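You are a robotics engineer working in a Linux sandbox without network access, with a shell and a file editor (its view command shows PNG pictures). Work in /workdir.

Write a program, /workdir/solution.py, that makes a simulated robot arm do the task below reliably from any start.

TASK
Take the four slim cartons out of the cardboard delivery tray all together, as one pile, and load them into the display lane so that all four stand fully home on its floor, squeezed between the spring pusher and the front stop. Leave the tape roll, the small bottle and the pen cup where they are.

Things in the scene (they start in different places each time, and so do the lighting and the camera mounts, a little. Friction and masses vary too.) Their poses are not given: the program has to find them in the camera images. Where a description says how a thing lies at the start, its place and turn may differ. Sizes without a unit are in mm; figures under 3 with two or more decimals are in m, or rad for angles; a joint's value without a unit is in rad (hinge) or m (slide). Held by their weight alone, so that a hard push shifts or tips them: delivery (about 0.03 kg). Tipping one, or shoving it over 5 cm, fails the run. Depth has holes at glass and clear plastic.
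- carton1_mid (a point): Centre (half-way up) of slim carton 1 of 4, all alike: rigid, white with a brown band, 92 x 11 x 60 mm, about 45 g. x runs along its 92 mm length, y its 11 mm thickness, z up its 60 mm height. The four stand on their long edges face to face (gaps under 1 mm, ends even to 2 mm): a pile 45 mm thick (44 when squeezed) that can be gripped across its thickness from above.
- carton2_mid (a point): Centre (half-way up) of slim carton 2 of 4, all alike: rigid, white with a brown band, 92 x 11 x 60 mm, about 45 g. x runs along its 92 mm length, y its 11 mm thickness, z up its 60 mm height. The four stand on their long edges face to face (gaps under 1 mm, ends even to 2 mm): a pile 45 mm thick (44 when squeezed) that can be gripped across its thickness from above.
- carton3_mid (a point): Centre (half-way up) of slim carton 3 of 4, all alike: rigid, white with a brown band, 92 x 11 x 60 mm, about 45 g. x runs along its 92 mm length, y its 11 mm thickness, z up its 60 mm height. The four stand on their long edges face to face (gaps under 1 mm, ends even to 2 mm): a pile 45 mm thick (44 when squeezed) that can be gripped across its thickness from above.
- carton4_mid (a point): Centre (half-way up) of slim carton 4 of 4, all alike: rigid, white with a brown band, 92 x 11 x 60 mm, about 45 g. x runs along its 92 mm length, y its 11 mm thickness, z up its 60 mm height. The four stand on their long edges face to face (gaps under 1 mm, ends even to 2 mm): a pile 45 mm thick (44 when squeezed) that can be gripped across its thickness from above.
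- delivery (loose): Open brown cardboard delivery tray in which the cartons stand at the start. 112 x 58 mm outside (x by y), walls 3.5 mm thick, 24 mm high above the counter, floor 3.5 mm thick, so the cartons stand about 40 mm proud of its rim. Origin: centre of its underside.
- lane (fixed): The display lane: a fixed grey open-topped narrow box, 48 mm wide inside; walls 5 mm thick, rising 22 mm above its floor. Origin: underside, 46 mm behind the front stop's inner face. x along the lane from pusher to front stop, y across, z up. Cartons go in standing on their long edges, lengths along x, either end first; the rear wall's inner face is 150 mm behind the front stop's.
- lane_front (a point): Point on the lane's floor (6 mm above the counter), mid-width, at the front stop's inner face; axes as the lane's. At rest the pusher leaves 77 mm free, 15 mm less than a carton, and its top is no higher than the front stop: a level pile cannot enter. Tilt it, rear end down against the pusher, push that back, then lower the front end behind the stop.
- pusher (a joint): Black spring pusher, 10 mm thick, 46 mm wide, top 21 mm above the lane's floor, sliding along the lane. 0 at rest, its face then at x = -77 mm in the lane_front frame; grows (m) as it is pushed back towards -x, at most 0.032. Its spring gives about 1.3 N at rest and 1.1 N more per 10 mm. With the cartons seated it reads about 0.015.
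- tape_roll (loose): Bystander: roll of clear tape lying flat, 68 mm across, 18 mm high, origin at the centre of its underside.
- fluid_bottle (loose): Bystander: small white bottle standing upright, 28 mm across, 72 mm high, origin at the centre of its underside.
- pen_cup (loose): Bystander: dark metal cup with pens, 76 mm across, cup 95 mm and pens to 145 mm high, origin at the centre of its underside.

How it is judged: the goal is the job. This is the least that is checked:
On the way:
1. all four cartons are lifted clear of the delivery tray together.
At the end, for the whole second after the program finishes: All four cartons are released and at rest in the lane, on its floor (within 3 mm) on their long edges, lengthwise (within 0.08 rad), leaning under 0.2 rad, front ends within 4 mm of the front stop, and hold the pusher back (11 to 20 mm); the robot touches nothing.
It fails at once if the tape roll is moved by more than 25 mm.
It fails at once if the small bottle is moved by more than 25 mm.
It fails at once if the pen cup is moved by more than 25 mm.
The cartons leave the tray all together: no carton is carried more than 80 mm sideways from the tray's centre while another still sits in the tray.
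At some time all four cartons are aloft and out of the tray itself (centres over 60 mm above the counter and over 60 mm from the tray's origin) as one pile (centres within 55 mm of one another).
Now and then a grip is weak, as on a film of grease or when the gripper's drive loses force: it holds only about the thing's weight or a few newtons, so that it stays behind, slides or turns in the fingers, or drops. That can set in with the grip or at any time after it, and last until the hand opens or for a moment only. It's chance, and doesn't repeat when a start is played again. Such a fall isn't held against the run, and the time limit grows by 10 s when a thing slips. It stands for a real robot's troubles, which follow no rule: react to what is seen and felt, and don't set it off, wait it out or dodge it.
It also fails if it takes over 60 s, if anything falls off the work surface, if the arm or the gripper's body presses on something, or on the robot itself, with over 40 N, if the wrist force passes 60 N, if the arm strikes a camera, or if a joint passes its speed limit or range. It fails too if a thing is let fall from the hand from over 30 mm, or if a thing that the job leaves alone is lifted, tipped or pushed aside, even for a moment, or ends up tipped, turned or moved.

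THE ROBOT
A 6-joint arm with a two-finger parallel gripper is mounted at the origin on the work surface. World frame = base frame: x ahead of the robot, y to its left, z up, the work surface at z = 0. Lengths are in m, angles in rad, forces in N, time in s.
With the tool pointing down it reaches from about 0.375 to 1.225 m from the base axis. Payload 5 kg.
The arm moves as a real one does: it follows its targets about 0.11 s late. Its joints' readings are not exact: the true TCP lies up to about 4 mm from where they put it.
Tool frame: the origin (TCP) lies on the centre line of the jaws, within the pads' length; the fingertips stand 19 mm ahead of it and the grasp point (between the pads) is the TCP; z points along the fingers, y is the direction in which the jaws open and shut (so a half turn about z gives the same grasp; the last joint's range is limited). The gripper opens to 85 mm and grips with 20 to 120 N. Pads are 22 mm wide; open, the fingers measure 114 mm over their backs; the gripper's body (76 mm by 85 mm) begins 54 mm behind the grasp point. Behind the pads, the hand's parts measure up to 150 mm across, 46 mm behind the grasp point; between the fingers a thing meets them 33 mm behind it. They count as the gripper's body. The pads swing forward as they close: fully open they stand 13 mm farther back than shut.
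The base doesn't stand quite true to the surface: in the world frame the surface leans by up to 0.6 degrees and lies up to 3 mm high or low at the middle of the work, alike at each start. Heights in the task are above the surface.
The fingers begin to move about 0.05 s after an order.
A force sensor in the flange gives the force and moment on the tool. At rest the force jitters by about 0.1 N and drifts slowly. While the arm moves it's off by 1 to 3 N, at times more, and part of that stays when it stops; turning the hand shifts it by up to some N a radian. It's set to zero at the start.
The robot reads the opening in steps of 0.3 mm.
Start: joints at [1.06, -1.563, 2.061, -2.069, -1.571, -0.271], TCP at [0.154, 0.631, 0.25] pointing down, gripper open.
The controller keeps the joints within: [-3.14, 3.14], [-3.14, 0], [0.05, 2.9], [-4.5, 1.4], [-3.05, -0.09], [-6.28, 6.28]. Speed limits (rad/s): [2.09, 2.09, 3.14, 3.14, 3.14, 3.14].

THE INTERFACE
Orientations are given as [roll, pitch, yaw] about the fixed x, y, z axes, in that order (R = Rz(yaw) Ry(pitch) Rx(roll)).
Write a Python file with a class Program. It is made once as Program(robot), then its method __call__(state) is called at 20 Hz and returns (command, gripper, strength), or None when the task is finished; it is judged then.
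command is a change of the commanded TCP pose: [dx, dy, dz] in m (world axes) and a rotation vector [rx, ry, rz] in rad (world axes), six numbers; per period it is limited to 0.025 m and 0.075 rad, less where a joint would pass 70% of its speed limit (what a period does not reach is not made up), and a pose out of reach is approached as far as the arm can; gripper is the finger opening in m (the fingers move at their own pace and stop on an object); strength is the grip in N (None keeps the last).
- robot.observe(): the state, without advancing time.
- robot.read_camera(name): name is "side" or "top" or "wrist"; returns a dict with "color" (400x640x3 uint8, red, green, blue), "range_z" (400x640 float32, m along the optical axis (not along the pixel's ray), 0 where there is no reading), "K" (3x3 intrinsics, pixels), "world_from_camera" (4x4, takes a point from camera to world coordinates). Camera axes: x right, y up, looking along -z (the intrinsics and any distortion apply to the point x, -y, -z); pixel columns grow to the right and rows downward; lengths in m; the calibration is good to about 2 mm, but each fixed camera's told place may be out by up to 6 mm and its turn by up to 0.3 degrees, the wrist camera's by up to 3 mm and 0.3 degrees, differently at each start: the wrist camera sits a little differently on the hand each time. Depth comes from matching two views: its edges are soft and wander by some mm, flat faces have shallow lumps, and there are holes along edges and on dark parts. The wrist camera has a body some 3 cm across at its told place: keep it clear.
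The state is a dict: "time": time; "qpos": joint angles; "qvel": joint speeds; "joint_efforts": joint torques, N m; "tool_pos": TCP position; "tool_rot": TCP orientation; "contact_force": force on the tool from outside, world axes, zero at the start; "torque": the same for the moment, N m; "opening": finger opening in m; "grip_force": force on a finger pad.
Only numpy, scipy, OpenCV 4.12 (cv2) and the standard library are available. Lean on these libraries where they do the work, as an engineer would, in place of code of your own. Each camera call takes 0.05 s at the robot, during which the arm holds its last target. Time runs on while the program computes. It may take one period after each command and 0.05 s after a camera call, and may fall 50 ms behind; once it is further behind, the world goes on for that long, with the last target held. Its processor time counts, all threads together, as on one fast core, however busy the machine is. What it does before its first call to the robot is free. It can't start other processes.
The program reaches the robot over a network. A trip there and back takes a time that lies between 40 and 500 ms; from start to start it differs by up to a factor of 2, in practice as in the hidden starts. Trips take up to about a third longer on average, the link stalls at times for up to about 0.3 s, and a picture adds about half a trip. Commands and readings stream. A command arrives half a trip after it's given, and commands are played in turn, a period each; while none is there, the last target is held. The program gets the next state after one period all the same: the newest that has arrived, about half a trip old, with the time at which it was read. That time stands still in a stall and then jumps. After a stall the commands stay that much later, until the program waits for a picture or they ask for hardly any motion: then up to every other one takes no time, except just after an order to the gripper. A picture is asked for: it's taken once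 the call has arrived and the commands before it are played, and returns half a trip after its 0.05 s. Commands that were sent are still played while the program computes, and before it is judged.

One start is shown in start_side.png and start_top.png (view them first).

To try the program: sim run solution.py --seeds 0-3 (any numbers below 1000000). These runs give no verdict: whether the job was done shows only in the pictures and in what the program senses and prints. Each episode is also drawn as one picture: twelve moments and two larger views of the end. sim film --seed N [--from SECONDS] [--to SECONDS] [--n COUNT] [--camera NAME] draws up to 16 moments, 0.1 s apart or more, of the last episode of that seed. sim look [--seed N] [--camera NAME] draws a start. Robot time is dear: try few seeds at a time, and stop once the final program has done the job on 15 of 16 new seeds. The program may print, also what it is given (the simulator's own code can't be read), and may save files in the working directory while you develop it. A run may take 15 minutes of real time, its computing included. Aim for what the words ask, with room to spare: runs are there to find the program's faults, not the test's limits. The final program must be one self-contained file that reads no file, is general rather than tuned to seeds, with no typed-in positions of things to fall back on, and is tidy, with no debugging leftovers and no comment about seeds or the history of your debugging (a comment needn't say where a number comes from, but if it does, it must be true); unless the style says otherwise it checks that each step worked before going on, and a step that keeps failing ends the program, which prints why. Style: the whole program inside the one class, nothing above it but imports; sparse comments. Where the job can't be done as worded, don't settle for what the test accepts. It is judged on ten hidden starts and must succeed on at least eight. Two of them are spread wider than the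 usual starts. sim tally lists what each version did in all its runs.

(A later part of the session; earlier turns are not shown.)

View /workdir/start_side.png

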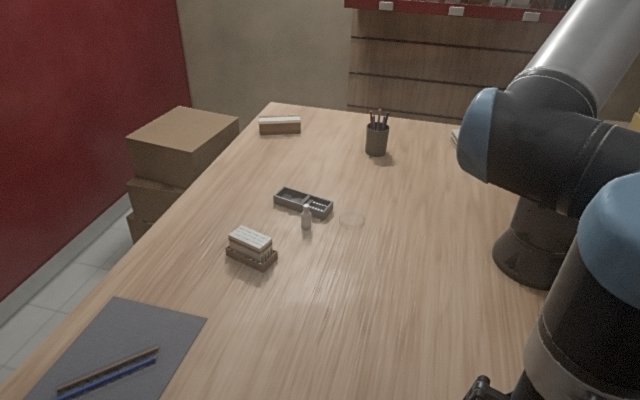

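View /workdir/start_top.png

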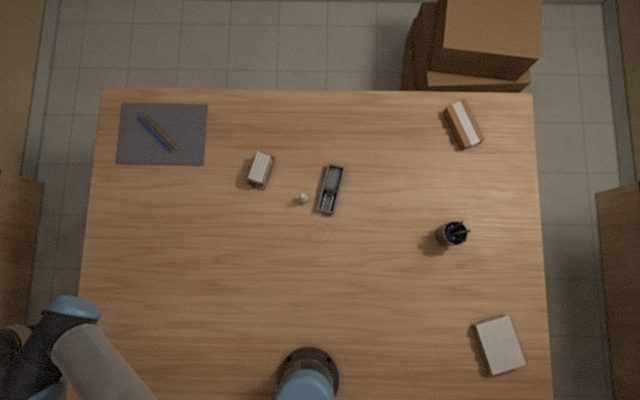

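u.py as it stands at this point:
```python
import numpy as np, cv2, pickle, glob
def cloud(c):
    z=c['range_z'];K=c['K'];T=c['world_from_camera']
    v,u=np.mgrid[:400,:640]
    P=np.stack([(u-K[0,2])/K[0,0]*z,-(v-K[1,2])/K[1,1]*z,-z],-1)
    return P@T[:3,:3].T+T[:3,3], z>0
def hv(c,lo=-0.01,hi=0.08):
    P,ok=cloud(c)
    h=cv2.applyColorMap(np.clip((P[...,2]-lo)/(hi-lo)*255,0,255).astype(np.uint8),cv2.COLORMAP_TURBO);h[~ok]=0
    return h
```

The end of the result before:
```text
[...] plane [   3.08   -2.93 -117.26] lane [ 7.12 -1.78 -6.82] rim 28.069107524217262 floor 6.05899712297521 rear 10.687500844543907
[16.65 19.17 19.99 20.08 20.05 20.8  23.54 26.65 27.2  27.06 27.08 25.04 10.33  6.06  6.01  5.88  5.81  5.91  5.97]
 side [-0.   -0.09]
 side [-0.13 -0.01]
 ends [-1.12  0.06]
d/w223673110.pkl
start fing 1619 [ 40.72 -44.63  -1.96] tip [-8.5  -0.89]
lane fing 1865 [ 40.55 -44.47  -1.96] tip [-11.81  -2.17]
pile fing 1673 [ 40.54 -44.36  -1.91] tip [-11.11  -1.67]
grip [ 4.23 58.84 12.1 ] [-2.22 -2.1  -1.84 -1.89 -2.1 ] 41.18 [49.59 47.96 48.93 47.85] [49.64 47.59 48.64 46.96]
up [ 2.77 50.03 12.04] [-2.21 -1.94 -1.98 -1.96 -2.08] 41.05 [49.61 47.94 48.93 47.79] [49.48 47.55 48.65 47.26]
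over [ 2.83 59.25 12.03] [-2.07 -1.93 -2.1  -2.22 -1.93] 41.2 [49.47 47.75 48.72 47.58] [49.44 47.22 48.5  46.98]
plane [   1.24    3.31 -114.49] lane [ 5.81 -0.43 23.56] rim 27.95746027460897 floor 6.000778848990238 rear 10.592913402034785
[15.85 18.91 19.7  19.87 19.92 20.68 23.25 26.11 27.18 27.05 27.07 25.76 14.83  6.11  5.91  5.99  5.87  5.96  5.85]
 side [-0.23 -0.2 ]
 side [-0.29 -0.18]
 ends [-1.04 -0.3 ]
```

```bash
cd /workdir; cat > solution.py <<'E'
import cv2
import numpy as np
from scipy.optimize import least_squares
from scipy.spatial.transform import Rotation


class Program:
    """Poses are 4x4 matrices. The hand frame is the tool frame turned z up."""

    DT = 0.05
    LENGTH, WIDTH, HEIGHT = 0.092, 0.044, 0.060
    ROWS = (-0.0165, -0.0055, 0.0055, 0.0165)  # carton centres across the pile
    FLOOR, RIM = 0.006, 0.028                  # lane heights above the counter
    OPEN, STRENGTH = 0.085, 60.0
    GRIP_DEPTH = 0.014                         # TCP below the pile's top
    CARRY = 0.040                              # pile's underside above the counter
    TILT = 0.30
    ATTEMPTS = 5
    FLIP = np.diag([1.0, -1.0, -1.0])

    class Failed(Exception):
        pass

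    class Retry(Exception):
        pass

    def __init__(self, robot):
        self.robot = robot
        self.opening = self.OPEN
        self.camera_offset = 0.0
        self.target = None
        self.held = None
        self.steps = self.run()

    def __call__(self, state):
        self.state = state
        if self.target is None:
            self.target = self.hand()
        try:
            return next(self.steps), self.opening, self.STRENGTH
        except StopIteration:
            return None
        except self.Failed as why:
            self.say(f"giving up: {why}")
            return None

    def say(self, text):
        print(f"{self.state['time']:.1f} s: {text}")

    # Geometry

    @staticmethod
    def pose(x=0.0, y=0.0, z=0.0, yaw=0.0, tilt=0.0):
        """A positive tilt raises the +x end."""
        T = np.eye(4)
        T[:3, :3] = Rotation.from_euler("ZY", [yaw, -tilt]).as_matrix()
        T[:3, 3] = x, y, z
        return T

    @staticmethod
    def local(T, points):
        return (points - T[:3, 3]) @ T[:3, :3]

    @staticmethod
    def heading(T):
        return np.arctan2(T[1, 0], T[0, 0])

    @staticmethod
    def rectangle(xy, near_yaw):
        centre, (a, b), angle = cv2.minAreaRect(xy.astype(np.float32))
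        yaw = np.radians(angle if a >= b else angle + 90)
        yaw = near_yaw + (yaw - near_yaw + np.pi / 2) % np.pi - np.pi / 2
        return np.array(centre), max(a, b), min(a, b), yaw

    @staticmethod
    def plane(points, tolerances):
        A = np.c_[points[:, :2], np.ones(len(points))]
        fit = np.array([0.0, 0.0, np.median(points[:, 2])])
        for tolerance in tolerances:
            near = abs(A @ fit - points[:, 2]) < tolerance
            fit = np.linalg.lstsq(A[near], points[near, 2], rcond=None)[0]
        return fit

    @staticmethod
    def blobs(mask, least):
        count, labels, stats, _ = cv2.connectedComponentsWithStats(mask.astype(np.uint8))
        return [labels == i for i in range(1, count) if stats[i, cv2.CC_STAT_AREA] >= least]

    def hand(self):
        T = np.eye(4)
        T[:3, :3] = Rotation.from_euler("xyz", self.state["tool_rot"]).as_matrix() @ self.FLIP
        T[:3, 3] = self.state["tool_pos"]
        return T

    def raised(self, dz):
        return self.pose(z=dz) @ self.target

    # Perception

    @staticmethod
    def cloud(picture, depth):
        K, T = picture["K"], picture["world_from_camera"]
        v, u = np.indices(depth.shape, dtype=np.float32)
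        rays = np.dstack([(u - K[0, 2]) / K[0, 0], (K[1, 2] - v) / K[1, 1], -np.ones_like(u)])
        return (rays * depth[..., None]) @ T[:3, :3].T + T[:3, 3]

    def survey(self):
        """Rough poses of the pile and the lane, and the obstacles, from the top camera."""
        picture = self.robot.read_camera("top")
        depth = picture["range_z"]
        holes = depth == 0
        points = self.cloud(picture, cv2.inpaint(depth * 1e3, holes.astype(np.uint8), 2, cv2.INPAINT_NS) / 1e3)
        fit = self.plane(points[abs(points[..., 2]) < 0.03][::9], (0.02, 0.008, 0.005))
        height = points[..., 2] - points[..., :2] @ fit[:2] - fit[2]
        reach = np.hypot(points[..., 0], points[..., 1])
        work = (reach > 0.25) & (reach < 1.1) & (height > -0.02) & (height < 0.17)
        proud = (work & (cv2.GaussianBlur(height, (0, 0), 1) > 0.009)).astype(np.uint8)
        proud = cv2.morphologyEx(proud, cv2.MORPH_CLOSE, np.ones((3, 3))) > 0

        def best(mask, size):
            found = []
            for blob in self.blobs(mask, 150):
                top = np.percentile(height[blob], 90)
                xy = points[blob & (height > top / 2)][:, :2]
                if len(xy) > 50:
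                    centre, a, b, yaw = self.rectangle(xy, 0.0)
                    miss = np.linalg.norm((np.array([a, b, top]) - size) * [1, 1, 2])
                    found.append((miss, self.pose(*centre, yaw=yaw)))
            miss, T = min(found, key=lambda f: f[0], default=(np.inf, None))
            return T if miss < 0.035 else None

        pile = best(work & (height > 0.04), [0.098, 0.050, 0.064])
        lane = best(proud & (height < 0.04), [0.168, 0.064, 0.022])
        if pile is None or lane is None:
            return None
        # Clear plastic shows only as a broad hole in the depth.
        clear = cv2.morphologyEx((holes & work).astype(np.uint8), cv2.MORPH_OPEN, np.ones((3, 3))) > 0
        things = np.dstack([points[..., :2], height])[(proud & (height > 0.014)) | clear]
        for T, half in ((pile, (0.072, 0.042)), (lane, (0.095, 0.042))):
            things = things[(abs(self.local(T, things)[:, :2]) > half).any(1)]
        things = things[np.argsort(-things[:, 2])]
        things = things[np.unique(np.round(things[:, :2] / 0.008), axis=0, return_index=True)[1]]
        things[things[:, 2] > 0.08, 2] = 0.15  # thin pens stand higher than the depth shows
        return pile, lane, things

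    def look(self):
        """Wrist-camera points in the world frame, and which are valid."""
        yield from self.pause(5)
        picture = self.robot.read_camera("wrist")
        self.state = self.robot.observe()
        points = self.cloud(picture, picture["range_z"]) - self.camera_offset * self.hand()[:3, 1]
        return points, picture["range_z"] > 0

    def calibrate(self, points, valid):
        """The open pads are symmetric about the TCP, which gives the camera's sideways error."""
        x, y, z = self.local(self.hand(), points[valid]).T
        pads = (abs(x) < 0.007) & (z > 0) & (z < 0.022) & (abs(abs(y) - self.OPEN / 2) < 0.008)
        left, right = y[pads & (y > 0)], y[pads & (y < 0)]
        if min(len(left), len(right)) < 50:
            return False
        self.camera_offset += (np.median(left) + np.median(right)) / 2
        return True

    def counter(self, points, valid):
        """A frame lying in the counter's surface."""
        low = points[valid & (abs(points[..., 2]) < 0.02)][::13]
        a, b, c = self.plane(low, (0.006, 0.002, 0.0015))
        T = self.pose(z=c)
        T[:3, :3] = Rotation.from_rotvec([b, -a, 0]).as_matrix()
        return T

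    def find_lane(self, points, valid, guess):
        """The lane_front frame, fitted to the tops of the lane's four walls."""
        counter = self.counter(points, valid)
        points = self.local(counter, points[valid])
        points = points[(abs(self.local(guess, points)[:, :2]) < (0.11, 0.055)).all(1)]
        rim = points[abs(points[:, 2] - self.RIM + 0.001) < 0.004][::2]
        if len(rim) < 500:
            return None

        def off_wall(v):
            x, y, _ = self.local(self.pose(v[0], v[1], yaw=v[2]), rim).T
            return np.minimum(abs(abs(y) - 0.0265), abs(abs(x) - 0.0775))

        centre = np.percentile(self.local(guess, rim), [3, 97], axis=0).mean(0)
        start = [*(guess @ np.r_[centre, 1])[:2], self.heading(guess)]
        fit = least_squares(off_wall, start, loss="cauchy", f_scale=0.002)
        if np.median(fit.fun) > 0.0025:
            return None
        T = self.pose(fit.x[0], fit.x[1], yaw=fit.x[2])
        x, y, z = self.local(T, points).T
        # The pusher's guide rods make the rear half stand higher than the bare front half.
        halves = [z[(abs(y) < 0.018) & (abs(x - side * 0.035) < 0.02)] for side in (1, -1)]
        if min(map(len, halves)) < 100:
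            return None
        if halves[0].mean() > halves[1].mean():
            T = T @ self.pose(yaw=np.pi)
        return counter @ T @ self.pose(0.075, 0, self.FLOOR)

    def find_pile(self, points, valid, guess):
        """The frame at the centre of the free-standing pile's top, and the pile's width."""
        counter = self.counter(points, valid)
        height = self.local(counter, points)[..., 2]
        below_hand = points[..., 2] < self.state["tool_pos"][2] - 0.015
        found = []
        for blob in self.blobs(valid & below_hand & (height > 0.042), 1500):
            top = points[blob]
            fit = self.plane(top[::5], (0.02, 0.008, 0.004, 0.003))
            top = top[abs(top[:, :2] @ fit[:2] + fit[2] - top[:, 2]) < 0.004]
            if len(top) < 1000:
                continue
            centre, a, b, yaw = self.rectangle(top[:, :2], self.heading(guess))
            if 0.075 < a < 0.125 and 0.038 < b < 0.080:
                tilt = np.arctan(fit[:2] @ [np.cos(yaw), np.sin(yaw)])
                T = self.pose(*centre, centre @ fit[:2] + fit[2], yaw, tilt)
                found.append((np.linalg.norm(centre - guess[:2, 3]), T, top))
        if not found:
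            return None
        _, T, top = min(found, key=lambda f: f[0])
        x, y, _ = self.local(T, top).T
        stations = np.linspace(-0.03, 0.03, 7)
        slices = [y[abs(x - s) < 0.005] for s in stations]
        if min(map(len, slices)) < 20:
            return None
        sides = np.array([np.percentile(s, [1, 99]) for s in slices])
        turn, shift = np.polyfit(stations, sides.mean(1), 1)
        return T @ self.pose(np.percentile(x, [1, 99]).mean(), shift, yaw=turn), np.diff(sides).mean()

    def cartons(self, points, frame):
        """Tilt, top and front end of each carton, in a frame near the middle of the pile's top."""
        points = self.local(frame, points)
        points = points[(abs(points) < (0.08, 0.025, 0.06)).all(1)]
        rows = []
        for row in self.ROWS:
            x, _, z = points[abs(points[:, 1] - row) < 0.003].T
            middle = abs(x) < 0.025
            if middle.sum() < 100:
                return None
            slope, level = np.polyfit(x[middle], z[middle], 1)
            on_top = abs(slope * x + level - z) < 0.002
            if on_top[middle].mean() < 0.8:
                return None
            tilt = np.arctan(slope)
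            along = x[on_top] * np.cos(tilt) + z[on_top] * np.sin(tilt)
            rows.append((tilt, level * np.cos(tilt), np.percentile(along, 99) + 0.0003))
        return np.array(rows).T

    def inspect(self):
        """Update the held pile's pose (rear bottom edge, in the hand frame); is the hold good?"""
        points, valid = yield from self.look()
        seen = self.cartons(points[valid], self.hand()) if self.gripping() else None
        if seen is None or seen[1].min() < -0.016:
            self.held = None
            raise self.Retry("the pile is no longer in the hand")
        tilt, top, front = seen
        self.held = self.pose(tilt=tilt.mean()) @ self.pose(front.max() - self.LENGTH, 0, top.min() - self.HEIGHT)
        even = np.ptp(tilt) < 0.04 and np.ptp(top) < 0.003 and np.ptp(front) < 0.006
        return even and abs(tilt.mean()) < 0.2 and top.min() > 0.004

    def gripping(self):
        return abs(self.state["opening"] - self.WIDTH) < 0.004

    # Motion

    def pause(self, periods):
        for _ in range(periods):
            yield np.zeros(6)

    def step_to(self, T):
        turn = Rotation.from_matrix(T[:3, :3] @ self.target[:3, :3].T).as_rotvec()
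        command = np.r_[T[:3, 3] - self.target[:3, 3], turn]
        self.target = T
        return command

    @staticmethod
    def curve(start, via, end, s):
        s = np.asarray(s)[..., None]
        return (1 - s) ** 2 * start + 2 * s * (1 - s) * via + s ** 2 * end

    def move(self, goal, speed, via=None, stop=None):
        """Ease to the goal along a quadratic Bezier curve; False if stop() cut the move short."""
        start = self.target
        a, b = start[:3, 3], goal[:3, 3]
        via = (a + b) / 2 if via is None else np.r_[via, (a[2] + b[2]) / 2]
        grid = np.linspace(0, 1, 41)
        arc = np.r_[0, np.linalg.norm(np.diff(self.curve(a, via, b, grid), axis=0), axis=1).cumsum()]
        turn = Rotation.from_matrix(goal[:3, :3] @ start[:3, :3].T).as_rotvec()
        cruise = max(arc[-1] / speed, np.linalg.norm(turn) / 0.8, 0.2)
        ramp = np.hanning(int(min(cruise, 0.5) / self.DT) + 2)
        progress = np.convolve(np.ones(int(np.ceil(cruise / self.DT))), ramp[1:-1]).cumsum()
        for done in progress / progress[-1]:
            if stop and stop():
                return False
            s = np.interp(done * arc[-1], arc, grid) if arc[-1] > 1e-3 else done
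            T = np.eye(4)
            T[:3, :3] = Rotation.from_rotvec(turn * s).as_matrix() @ start[:3, :3]
            T[:3, 3] = self.curve(a, via, b, s)
            yield self.step_to(T)
        return True

    def fingers(self, opening, speed):
        for self.opening in np.linspace(self.opening, opening, int(abs(opening - self.opening) / speed / self.DT) + 2)[1:]:
            yield np.zeros(6)

    def force_guard(self, limit):
        rest = np.array(self.state["contact_force"])
        return lambda: np.linalg.norm(self.state["contact_force"] - rest) > limit

    def touch_down(self, depth, speed, force):
        """Lower until a support pushes back with the given force; False if none is met."""
        rest = []
        for _ in range(4):
            yield np.zeros(6)
            rest.append(self.state["contact_force"][2])
        steps = int(np.ceil(depth / speed / self.DT))
        for i in range(steps + 14):
            if self.state["contact_force"][2] - np.mean(rest) > force:
                return True
            yield self.step_to(self.raised(-depth / steps if i < steps else 0))
        return False

    def headroom(self, path, radius):
        distance = np.linalg.norm(self.things[:, None, :2] - path[:, :2], axis=2).min(1)
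        return self.things[distance < radius, 2].max(initial=0)

    def view(self, T, height):
        """Take the empty hand over T, above whatever is on the way, and look."""
        goal = self.pose(*T[:2, 3], yaw=self.heading(T)) @ self.pose(-0.02)
        a, b = self.target[:3, 3], goal[:3, 3]
        goal[2, 3] = max(height, self.headroom(b[None], 0.085) + 0.03)
        mid = (a + b)[:2] / 2
        radius = (np.hypot(*a[:2]) + np.hypot(*b[:2])) / 2
        via = mid * (2 * radius / np.linalg.norm(mid) - 1)  # bend round the base
        safe = self.headroom(self.curve(a[:2], via, b[:2], np.linspace(0, 1, 30)), 0.1) + 0.035
        safe = max(safe, goal[2, 3])
        if a[2] < safe - 0.01:
            yield from self.move(self.raised(safe - a[2]), 0.2)
        if safe > goal[2, 3] + 0.01:
            yield from self.move(self.pose(z=safe - goal[2, 3]) @ goal, 0.35, via)
            via = None
        yield from self.move(goal, 0.35, via)
        seen = yield from self.look()
        # Motion cut by the controller's speed limit is not made up.
        if np.linalg.norm(self.hand()[:3, 3] - self.target[:3, 3]) > 0.0005:
            yield from self.look()
            self.target = self.hand()
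        return seen

    def route(self, start, goal):
        """The Bezier control point of a low path round the obstacles, and whether it is clear."""
        a, b = start[:2, 3], goal[:2, 3]
        span = np.linalg.norm(b - a)
        things = self.things[np.linalg.norm(self.things[:, :2] - (a + b) / 2, axis=1) < span / 2 + 0.25]
        if span < 0.03 or not len(things):
            return None, True
        s = np.linspace(0, 1, 25)
        yaw = self.heading(start) + s * self.heading(np.linalg.inv(start) @ goal)
        spin = np.exp(-1j * yaw)[:, None]
        solid = things[:, 2] > 0.025
        half_width = np.where(things[:, 2] > 0.08, 0.075, 0.038)
        across = np.array([a[1] - b[1], b[0] - a[0]]) / span
        options = []
        for along in (0.2, 0.5, 0.8):
            for bend in np.linspace(-0.36, 0.36, 19):
                via = a + along * (b - a) + bend * across
                path = self.curve(a, via, b, s)
                offset = (things[:, :2] @ [1, 1j] - (path @ [1, 1j])[:, None]) * spin
                gap = np.hypot(np.maximum(abs(offset.real) - 0.05, 0), np.maximum(abs(offset.imag) - half_width, 0))
                hard = gap[:, solid].min(1, initial=1)
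                soft = gap[:, ~solid].min(1, initial=1)
                clear = hard.min() > min(0.02, 0.8 * hard[0], 0.8 * hard[-1]) - 1e-6 and hard[3:-3].min() > 0.005
                clear = clear and np.linalg.norm(path, axis=1).min() > 0.38
                length = np.linalg.norm(np.diff(path, axis=0), axis=1).sum()
                cost = length + 20 * np.maximum(0.04 - hard, 0).mean() + 0.5 * (soft < 0.005).mean()
                options.append((not clear, cost, via))
        blocked, _, via = min(options, key=lambda o: o[:2])
        return (None, False) if blocked else (via, True)

    def in_lane(self, x, z, tilt):
        """The hand pose that puts the held pile's rear bottom edge at (x, z) in the lane."""
        return self.lane @ self.pose(x, 0, z, tilt=tilt) @ np.linalg.inv(self.held)

    # The job

    def run(self):
        for _ in range(3):
            scene = self.survey()
            if scene:
                break
        else:
            raise self.Failed("the top camera does not show both the pile and the lane")
        guess, lane, self.things = scene
        yield from self.locate_lane(lane)
        error = (self.lane @ self.pose(-0.075))[:2, 3] - lane[:2, 3]
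        self.things[:, :2] += error
        guess[:2, 3] += error
        if abs(self.heading(np.linalg.inv(self.lane) @ guess)) > np.pi / 2:
            guess = guess @ self.pose(yaw=np.pi)

        for attempt in range(self.ATTEMPTS + 1):
            pile, width, points = yield from self.locate_pile(guess)
            if self.between_pusher_and_stop(points):
                if (yield from self.finish(points)):
                    self.say("all four cartons are home in the lane")
                    return
                pile, width, points = yield from self.locate_pile(pile)
            if attempt == self.ATTEMPTS:
                break
            try:
                yield from self.pick(pile, width)
                yield from self.carry()
                yield from self.insert()
            except self.Retry as why:
                self.say(f"{why}; gripping again")
                yield from self.put_down()
            guess = self.target.copy()
            yield from self.release()
        raise self.Failed(f"the cartons are not seated after {self.ATTEMPTS} attempts")

    def locate_lane(self, guess):
        for _ in range(4):
            points, valid = yield from self.view(guess, 0.115)
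            before = self.camera_offset
            if not self.calibrate(points, valid):
                continue
            points -= (self.camera_offset - before) * self.hand()[:3, 1]
            self.lane = self.find_lane(points, valid, guess)
            if self.lane is None:
                continue
            centre = self.lane @ self.pose(-0.075)
            miss = np.linalg.inv(guess) @ centre
            if np.hypot(*miss[:2, 3]) < 0.025 and abs(self.heading(miss)) < 0.15:
                return
            guess = centre
        raise self.Failed("the wrist camera could not measure the lane")

    def locate_pile(self, guess):
        for height in (0.135, 0.24, 0.135, 0.24, 0.135):
            points, valid = yield from self.view(guess, height)
            found = self.find_pile(points, valid, guess)
            if found:
                pile, width = found
                if height < 0.2 and np.linalg.norm(pile[:2, 3] - guess[:2, 3]) < 0.035:
                    return pile, width, points[valid]
                guess = pile
        raise self.Failed("the four cartons do not stand together as a pile that can be gripped")

    def pick(self, pile, width):
        self.held = None
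        self.opening = min(self.OPEN, width + 0.022)
        grasp = pile @ self.pose(z=-self.GRIP_DEPTH)
        yield from self.move(grasp @ self.pose(z=0.045), 0.15)
        if not (yield from self.move(grasp, 0.06, stop=self.force_guard(12))):
            raise self.Retry("the fingers met something on the way down")
        yield from self.fingers(width + 0.004, 0.08)
        yield from self.fingers(self.WIDTH - 0.002, 0.015)
        yield from self.fingers(self.WIDTH - 0.014, 0.06)
        for _ in range(30):
            if self.state["grip_force"] > self.STRENGTH / 2:
                break
            yield np.zeros(6)
        if not self.gripping():
            raise self.Retry("the fingers did not close on four cartons")
        lifted = self.pose(*grasp[:2, 3], yaw=self.heading(grasp))
        lifted[2, 3] = self.lane[2, 3] - self.FLOOR + self.CARRY + self.HEIGHT - self.GRIP_DEPTH
        self.rest = grasp @ self.pose(-self.LENGTH / 2, 0, self.GRIP_DEPTH - self.HEIGHT)
        yield from self.move(self.raised(max(lifted[2, 3] - grasp[2, 3], 0.01)), 0.08)
        if not (yield from self.inspect()):
            raise self.Retry("the pile shifted as it was lifted")

    def carry(self):
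        def lost():
            return not self.gripping()

        goal = self.in_lane(-0.068, self.CARRY - self.FLOOR, 0)
        via, clear = self.route(self.target, goal)
        legs = [(goal, via)]
        if not clear:
            path = np.linspace(self.target[:3, 3], goal[:3, 3], 30)
            rise = self.pose(z=max(self.headroom(path, 0.11) + 0.025 - self.CARRY, 0))
            legs = [(rise @ self.target, None), (rise @ goal, None), (goal, None)]
        for T, via in legs:
            if not (yield from self.move(T, 0.14, via, lost)):
                self.held = None
                yield from self.pause(4)
                raise self.Retry("the pile slipped out on the way")

    def insert(self):
        hover = self.CARRY - self.FLOOR
        yield from self.move(self.in_lane(-0.068, hover, self.TILT), 0.1)
        good = yield from self.inspect()
        blocked = self.force_guard(12)
        yield from self.move(self.in_lane(-0.068, hover - 0.005, self.TILT), 0.05)
        if not (yield from self.move(self.in_lane(-0.068, 0.009, self.TILT), 0.03, stop=blocked)):
            raise self.Retry("the pile's rear end did not enter the lane")
        if not good:
            raise self.Retry("the pile shifted on the way")
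        yield from self.move(self.in_lane(-0.096, 0.008, self.TILT), 0.04, stop=blocked)
        yield from self.confirm(-0.096, 0.008, self.TILT, "pushing the pusher back")
        if not (yield from self.move(self.in_lane(-0.098, 0.004, 0), 0.025, stop=self.force_guard(12))):
            raise self.Retry("the pile's front end did not pass the stop")
        yield from self.move(self.in_lane(-0.093, 0.0015, 0), 0.02)
        yield from self.confirm(-0.093, 0.0015, 0, "levelling the pile")
        yield from self.move(self.in_lane(-0.093, 0.001, 0), 0.02)
        yield from self.touch_down(0.003, 0.002, 2.5)

    def confirm(self, x, z, tilt, doing):
        good = yield from self.inspect()
        miss = np.linalg.inv(self.lane @ self.pose(x, 0, z, tilt=tilt)) @ self.hand() @ self.held
        if not good or np.linalg.norm(miss[:3, 3]) > 0.004 or abs(miss[2, 0]) > 0.06:
            raise self.Retry(f"the pile slipped while {doing}")

    def put_down(self):
        if self.held is None:
            return
        pile = self.target @ self.held
        lowest = min(pile[2, 3], (pile @ self.pose(self.LENGTH))[2, 3])
        drop = lowest - self.lane[2, 3]
        if drop > 0.002:
            yield from self.touch_down(drop, 0.015, 4)

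    def release(self):
        self.held = None
        self.opening = max(self.opening, self.state["opening"])
        yield from self.fingers(max(self.opening, 0.050), 0.025)
        yield from self.fingers(max(self.opening, 0.066), 0.08)
        for _ in range(30):
            if self.state["opening"] > 0.055:
                break
            yield np.zeros(6)
        else:
            raise self.Failed("the fingers do not open")
        yield from self.move(self.raised(0.05), 0.12)
        self.opening = self.OPEN

    def seating(self, points):
        return self.cartons(points, self.lane @ self.pose(-self.LENGTH / 2, 0, self.HEIGHT))

    def between_pusher_and_stop(self, points):
        seen = self.seating(points)
        if seen is None:
            return False
        tilt, top, front = seen
        ends = top + abs(np.sin(tilt)) * self.LENGTH / 2
        return ends.max() < 0.018 and top.min() > -0.005 and abs(front - self.LENGTH / 2).max() < 0.008

    def finish(self, points):
        """Check the cartons in the lane, pressing home any that the spring holds off the floor."""
        centre = self.lane @ self.pose(-self.LENGTH / 2, 0, self.HEIGHT)
        for presses_left in (2, 1, 0):
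            tilt, top, front = self.seating(points)
            proud = (top + abs(np.sin(tilt)) * self.LENGTH / 2).max()
            if proud < 0.002:
                return abs(front - self.LENGTH / 2).max() < 0.003
            if not presses_left:
                return False
            self.say(f"a carton stands {proud * 1e3:.1f} mm proud; pressing it home")
            self.opening = 0.015  # each fingertip covers two cartons
            spot = centre @ self.pose(0.02 * np.clip(tilt.mean() / 0.03, -1, 1))
            yield from self.move(spot @ self.pose(z=0.045 + proud), 0.1)
            yield from self.pause(8)
            yield from self.move(spot @ self.pose(z=0.024 + proud), 0.05)
            yield from self.touch_down(proud + 0.01, 0.004, 7)
            yield from self.move(self.raised(0.03), 0.1)
            self.opening = self.OPEN
            points, valid = yield from self.view(centre, 0.135)
            points = points[valid]
            if not self.between_pusher_and_stop(points):
                return False
E
cat > hook.py <<'E'

import pickle as _pk, time as _tm
np.set_printoptions(precision=1, suppress=True, linewidth=200)
Base = Program
class _R:
    def __init__(s, r): s.r=r; s.im=[]
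    def observe(s): return s.r.observe()
    def read_camera(s, n):
        c=s.r.read_camera(n); s.im.append((n,c,s.r.observe())); return c
class Program(Base):
    def __init__(s, r):
        s.log=[]; s.name='d/r%d.pkl'%(_tm.time()*1000%1e8); Base.__init__(s,_R(r))
    def __call__(s, st):
        r=Base.__call__(s,st); s.log.append((st,s.target.copy(),s.opening))
        if r is None:
            print(s.name); _pk.dump((s.robot.im,s.log,getattr(s,'lane',None)),open(s.name,'wb'))
        return r
    def cartons(s,p,f):
        r=Base.cartons(s,p,f)
        if r is not None: print(' %.1f'%s.state['time'],'tilt',r[0]*1e3,'top',r[1]*1e3,'front',r[2]*1e3,'F',s.state['contact_force'],'g %.0f'%s.state['grip_force'])
        return r
    def touch_down(s,*a):
        z=s.target[2,3]; r=yield from Base.touch_down(s,*a); print(' touch',r,'%.1f'%((z-s.target[2,3])*1e3)); return r
    def route(s,*a):
        r=Base.route(s,*a)
        if not r[1]: print(' HIGH route')
        return r
E
cat > go.sh <<'E'
cat solution.py hook.py $2 > dev.py; sim run dev.py --seeds $1
E
python3 - <<'E'
from u import *
from solution import Program
import time
for f in sorted(glob.glob('d/s*.pkl')):
    d=pickle.load(open(f,'rb'))
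    class R:
        def read_camera(s,n): return d[n]
    p=Program(R());t=time.time();a,b,th=p.survey();p.things=th;t1=time.time();print(a[:2,3],p.heading(a),b[:2,3],p.heading(b),len(th),p.route(a,b),t1-t,time.time()-t1)
E
sh go.sh 0-2
```

```text
[ 0.48360786 -0.14812703] 0.005030140175941611 [0.37087193 0.25912717] 0.08177170380298882 1041 (array([0.39341912, 0.17767633]), True) 0.038971662521362305 0.0041391849517822266
[ 0.62683785 -0.13118681] -0.0812133637580752 [0.55014235 0.09620216] 0.3118350580966398 1017 (array([0.56548145, 0.05072437]), True) 0.026121854782104492 0.003936767578125
[0.60705853 0.16942656] -0.4847710187484066 [ 0.43185407 -0.29082417] -0.2845568982622036 984 (array([0.31033665, 0.17699097]), True) 0.024460792541503906 0.006273984909057617
[0.56146592 0.31910801] 0.20795994116145566 [ 0.57013899 -0.29567546] -0.35724108915513675 978 (array([0.48581041, 0.01058779]), True) 0.024918079376220703 0.006967782974243164
seed 0: ran (41.66 s, 0.17 s of it while the program computed)
  peaks (forces smoothed over 0.04 s; joint_speed as a share of its limit): {'wrist_N': 10.93, 'joint_speed': 0.27}
  printed:
    11.9 s: the pile is no longer in the hand; gripping again
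    18.1 s: the pile is no longer in the hand; gripping again
    24.6 s: the pile is no longer in the hand; gripping again
    31.4 s: the pile is no longer in the hand; gripping again
    37.9 s: the pile is no longer in the hand; gripping again
    40.2 s: giving up: the cartons are not seated after 5 attempts
    d/r23910573.pkl
seed 1: ran (37.37 s, 0.23 s of it while the program computed)
  peaks (forces smoothed over 0.04 s; joint_speed as a share of its limit): {'wrist_N': 10.26, 'joint_speed': 0.31}
  printed:
    9.4 s: the pile is no longer in the hand; gripping again
    15.4 s: the pile is no longer in the hand; gripping again
    21.4 s: the pile is no longer in the hand; gripping again
    27.6 s: the pile is no longer in the hand; gripping again
    33.7 s: the pile is no longer in the hand; gripping again
    35.9 s: giving up: the cartons are not seated after 5 attempts
    d/r23910555.pkl
seed 2: ran (40.62 s, 0.18 s of it while the program computed)
  peaks (forces smoothed over 0.04 s; joint_speed as a share of its limit): {'wrist_N': 10.74, 'joint_speed': 0.35}
  printed:
    11.6 s: the pile is no longer in the hand; gripping again
    17.7 s: the pile is no longer in the hand; gripping again
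    24.0 s: the pile is no longer in the hand; gripping again
    30.4 s: the pile is no longer in the hand; gripping again
    36.9 s: the pile is no longer in the hand; gripping again
    39.2 s: giving up: the cartons are not seated after 5 attempts
    d/r23910560.pkl
seed 0 drawn, picture: /workdir/pics/film_10_0.png
seed 1 drawn, picture: /workdir/pics/film_10_1.png
seed 2 drawn, picture: /workdir/pics/film_10_2.png
3 run
```

```bash
cd /workdir; cat > t2.py <<'E'
from u import *
from solution import Program
np.set_printoptions(precision=3,suppress=True,linewidth=200)
im,log,lane=pickle.load(open('d/r23910555.pkl','rb'))
for st,T,op in log:
    if 5.5<st['time']<9.6: print(round(st['time'],2),st['tool_pos'],st['contact_force'],round(op,4),round(st['opening'],4),round(st['grip_force'],1))
cv2.imwrite('m.png',np.vstack([np.hstack([c['color'][...,::-1],hv(c,0,.12)]) for n,c,s in im[2:5]]))
E
python3 t2.py
```

View /workdir/m.png

```text
5.62 [ 0.605 -0.138  0.135] [-9.087  1.223  0.155] 0.0651 0.0849 0.0
5.67 [ 0.605 -0.138  0.135] [-9.552  1.06   0.318] 0.0651 0.0849 0.0
5.72 [ 0.605 -0.138  0.135] [-9.395  1.197  0.358] 0.0651 0.0849 0.0
5.78 [ 0.605 -0.138  0.135] [-9.888  1.592  0.609] 0.0651 0.0805 0.0
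5.83 [ 0.606 -0.138  0.134] [-9.9    0.718  1.158] 0.0651 0.074 0.0
5.88 [ 0.607 -0.138  0.132] [-10.192   0.655   1.192] 0.0651 0.0669 0.0
5.92 [ 0.609 -0.138  0.128] [-10.566   1.407   0.178] 0.0651 0.0653 0.0
5.97 [ 0.612 -0.138  0.123] [-11.102   0.338   0.478] 0.0651 0.065 0.0
6.02 [ 0.615 -0.138  0.119] [-9.341  1.606  0.359] 0.0651 0.065 0.0
6.05 [ 0.617 -0.138  0.115] [-8.569 -0.163  1.353] 0.0651 0.065 0.0
6.11 [ 0.621 -0.138  0.108] [-9.211  1.778 -0.109] 0.0651 0.065 0.0
6.17 [ 0.624 -0.138  0.103] [-8.463  0.134 -0.592] 0.0651 0.065 0.0
6.22 [ 0.625 -0.138  0.1  ] [-8.793  1.413 -0.12 ] 0.0651 0.065 0.0
6.28 [ 0.626 -0.138  0.099] [-9.09   0.644  0.393] 0.0651 0.065 0.0
6.33 [ 0.627 -0.138  0.098] [-9.231  0.685 -0.034] 0.0651 0.065 0.0
6.38 [ 0.627 -0.138  0.098] [-9.735  1.015  0.471] 0.0651 0.065 0.0
6.42 [ 0.627 -0.138  0.097] [-9.302  0.707  0.773] 0.0651 0.065 0.0
6.46 [ 0.627 -0.138  0.096] [-9.554  0.697  0.522] 0.0651 0.065 0.0
6.52 [ 0.627 -0.138  0.095] [-9.183  0.158  0.754] 0.0651 0.065 0.0
6.57 [ 0.627 -0.138  0.093] [-8.96   1.144  0.653] 0.0651 0.065 0.0
6.61 [ 0.627 -0.138  0.092] [-9.021  0.701  0.109] 0.0651 0.065 0.0
6.67 [ 0.627 -0.138  0.088] [-9.239  0.042  0.53 ] 0.0651 0.065 0.0
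6.72 [ 0.627 -0.138  0.086] [-9.123 -0.411  1.192] 0.0651 0.065 0.0
6.77 [ 0.627 -0.138  0.083] [-8.875  0.057  0.712] 0.0651 0.065 0.0
6.83 [ 0.627 -0.138  0.081] [-9.124  0.851  0.159] 0.0651 0.065 0.0
6.87 [ 0.627 -0.138  0.079] [-8.264  1.088  0.414] 0.0651 0.065 0.0
6.92 [ 0.627 -0.138  0.076] [-9.528  0.995  0.449] 0.0651 0.065 0.0
6.96 [ 0.627 -0.138  0.074] [-9.806  1.3    0.844] 0.0651 0.065 0.0
7.02 [ 0.627 -0.138  0.071] [-8.733  0.298  0.598] 0.0651 0.065 0.0
7.08 [ 0.627 -0.138  0.068] [-9.016  0.621  1.364] 0.0651 0.065 0.0
7.12 [ 0.627 -0.138  0.065] [-9.918  1.605  0.996] 0.0651 0.065 0.0
7.17 [ 0.627 -0.138  0.062] [-9.445  1.01  -0.009] 0.0651 0.065 0.0
7.21 [ 0.627 -0.138  0.06 ] [-9.391  0.19  -0.11 ] 0.0651 0.065 0.0
7.25 [ 0.627 -0.138  0.058] [-9.256  0.305  0.037] 0.0651 0.065 0.0
7.32 [ 0.627 -0.138  0.056] [-9.261 -0.083  0.583] 0.0615 0.065 0.0
7.37 [ 0.627 -0.138  0.055] [-9.488  0.258  0.762] 0.0579 0.065 0.0
7.42 [ 0.627 -0.138  0.054] [-9.353  0.277  0.212] 0.0543 0.065 0.0
7.47 [ 0.627 -0.138  0.053] [-9.085  0.58   0.826] 0.0507 0.065 0.0
7.51 [ 0.627 -0.138  0.053] [-9.437  0.256  0.683] 0.0471 0.065 0.0
7.58 [ 0.627 -0.138  0.053] [-9.021  0.407  0.426] 0.0464 0.0601 0.0
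7.61 [ 0.627 -0.138  0.053] [-9.26   0.717  0.571] 0.0457 0.0582 0.0
7.67 [ 0.627 -0.138  0.053] [-9.106  0.542  0.427] 0.0449 0.053 0.0
7.72 [ 0.627 -0.138  0.053] [-8.885  0.515  0.218] 0.0442 0.0495 0.0
7.78 [ 0.627 -0.138  0.053] [-8.997  0.684  0.471] 0.0435 0.0468 0.0
7.83 [ 0.627 -0.138  0.053] [-8.908  0.828  0.702] 0.0427 0.046 0.0
7.85 [ 0.627 -0.138  0.053] [-9.212  0.651  0.599] 0.042 0.0457 0.0
7.92 [ 0.627 -0.138  0.053] [-9.635 -0.625  1.298] 0.039 0.0446 0.4
7.97 [ 0.627 -0.138  0.053] [-9.65   1.212  3.669] 0.036 0.0438 10.2
8.03 [ 0.627 -0.138  0.053] [-12.941   2.506   7.203] 0.033 0.0435 30.8
8.07 [ 0.627 -0.138  0.053] [-13.303   2.352   8.88 ] 0.03 0.043 50.1
8.12 [ 0.627 -0.138  0.053] [-13.497   2.319  11.852] 0.03 0.043 59.5
8.18 [ 0.627 -0.138  0.053] [-12.077   2.231   8.139] 0.03 0.043 59.8
8.21 [ 0.627 -0.138  0.053] [-12.226   1.97    7.78 ] 0.03 0.043 59.8
8.28 [ 0.627 -0.138  0.053] [-12.279   1.915   7.76 ] 0.03 0.043 59.8
8.32 [ 0.627 -0.138  0.053] [-11.4     1.958   7.156] 0.03 0.043 59.8
8.38 [ 0.627 -0.138  0.053] [-9.373  1.242  2.572] 0.03 0.043 60.4
8.41 [ 0.627 -0.138  0.053] [-8.865  0.652 -1.261] 0.03 0.043 60.9
8.47 [ 0.627 -0.138  0.054] [-8.756  0.606 -2.323] 0.03 0.043 60.9
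8.53 [ 0.627 -0.138  0.055] [-9.214  0.681 -2.547] 0.03 0.043 60.9
8.55 [ 0.627 -0.138  0.056] [-9.093  1.052 -2.155] 0.03 0.043 60.9
8.62 [ 0.627 -0.138  0.06 ] [-8.421  0.942 -2.544] 0.03 0.043 60.9
8.68 [ 0.627 -0.138  0.063] [-9.27   0.302 -3.072] 0.03 0.043 61.0
8.72 [ 0.627 -0.138  0.066] [-9.18   0.489 -2.811] 0.03 0.043 61.0
8.78 [ 0.627 -0.138  0.07 ] [-8.686  0.446 -2.594] 0.03 0.043 61.0
8.82 [ 0.627 -0.138  0.074] [-8.788 -0.373 -2.086] 0.03 0.043 61.0
8.87 [ 0.627 -0.138  0.077] [-9.476  0.025 -1.686] 0.03 0.043 61.0
8.92 [ 0.627 -0.138  0.08 ] [-10.056   0.827  -2.221] 0.03 0.043 61.0
8.97 [ 0.627 -0.138  0.083] [-9.544  0.31  -2.235] 0.03 0.043 61.0
9.03 [ 0.627 -0.138  0.085] [-8.766  0.085 -2.182] 0.03 0.043 61.0
9.07 [ 0.627 -0.138  0.086] [-8.986  0.149 -2.008] 0.03 0.043 61.0
9.12 [ 0.627 -0.138  0.086] [-9.237  0.612 -1.977] 0.03 0.043 61.0
9.17 [ 0.627 -0.138  0.086] [-9.089 -0.008 -2.085] 0.0441 0.043 61.0
9.47 [ 0.627 -0.138  0.086] [-8.743  0.286 -1.772] 0.0453 0.043 61.0
9.53 [ 0.627 -0.138  0.086] [-8.986  0.212 -2.186] 0.0465 0.043 61.0
9.57 [ 0.627 -0.138  0.086] [-8.808  0.291 -1.904] 0.0477 0.043 61.0
```

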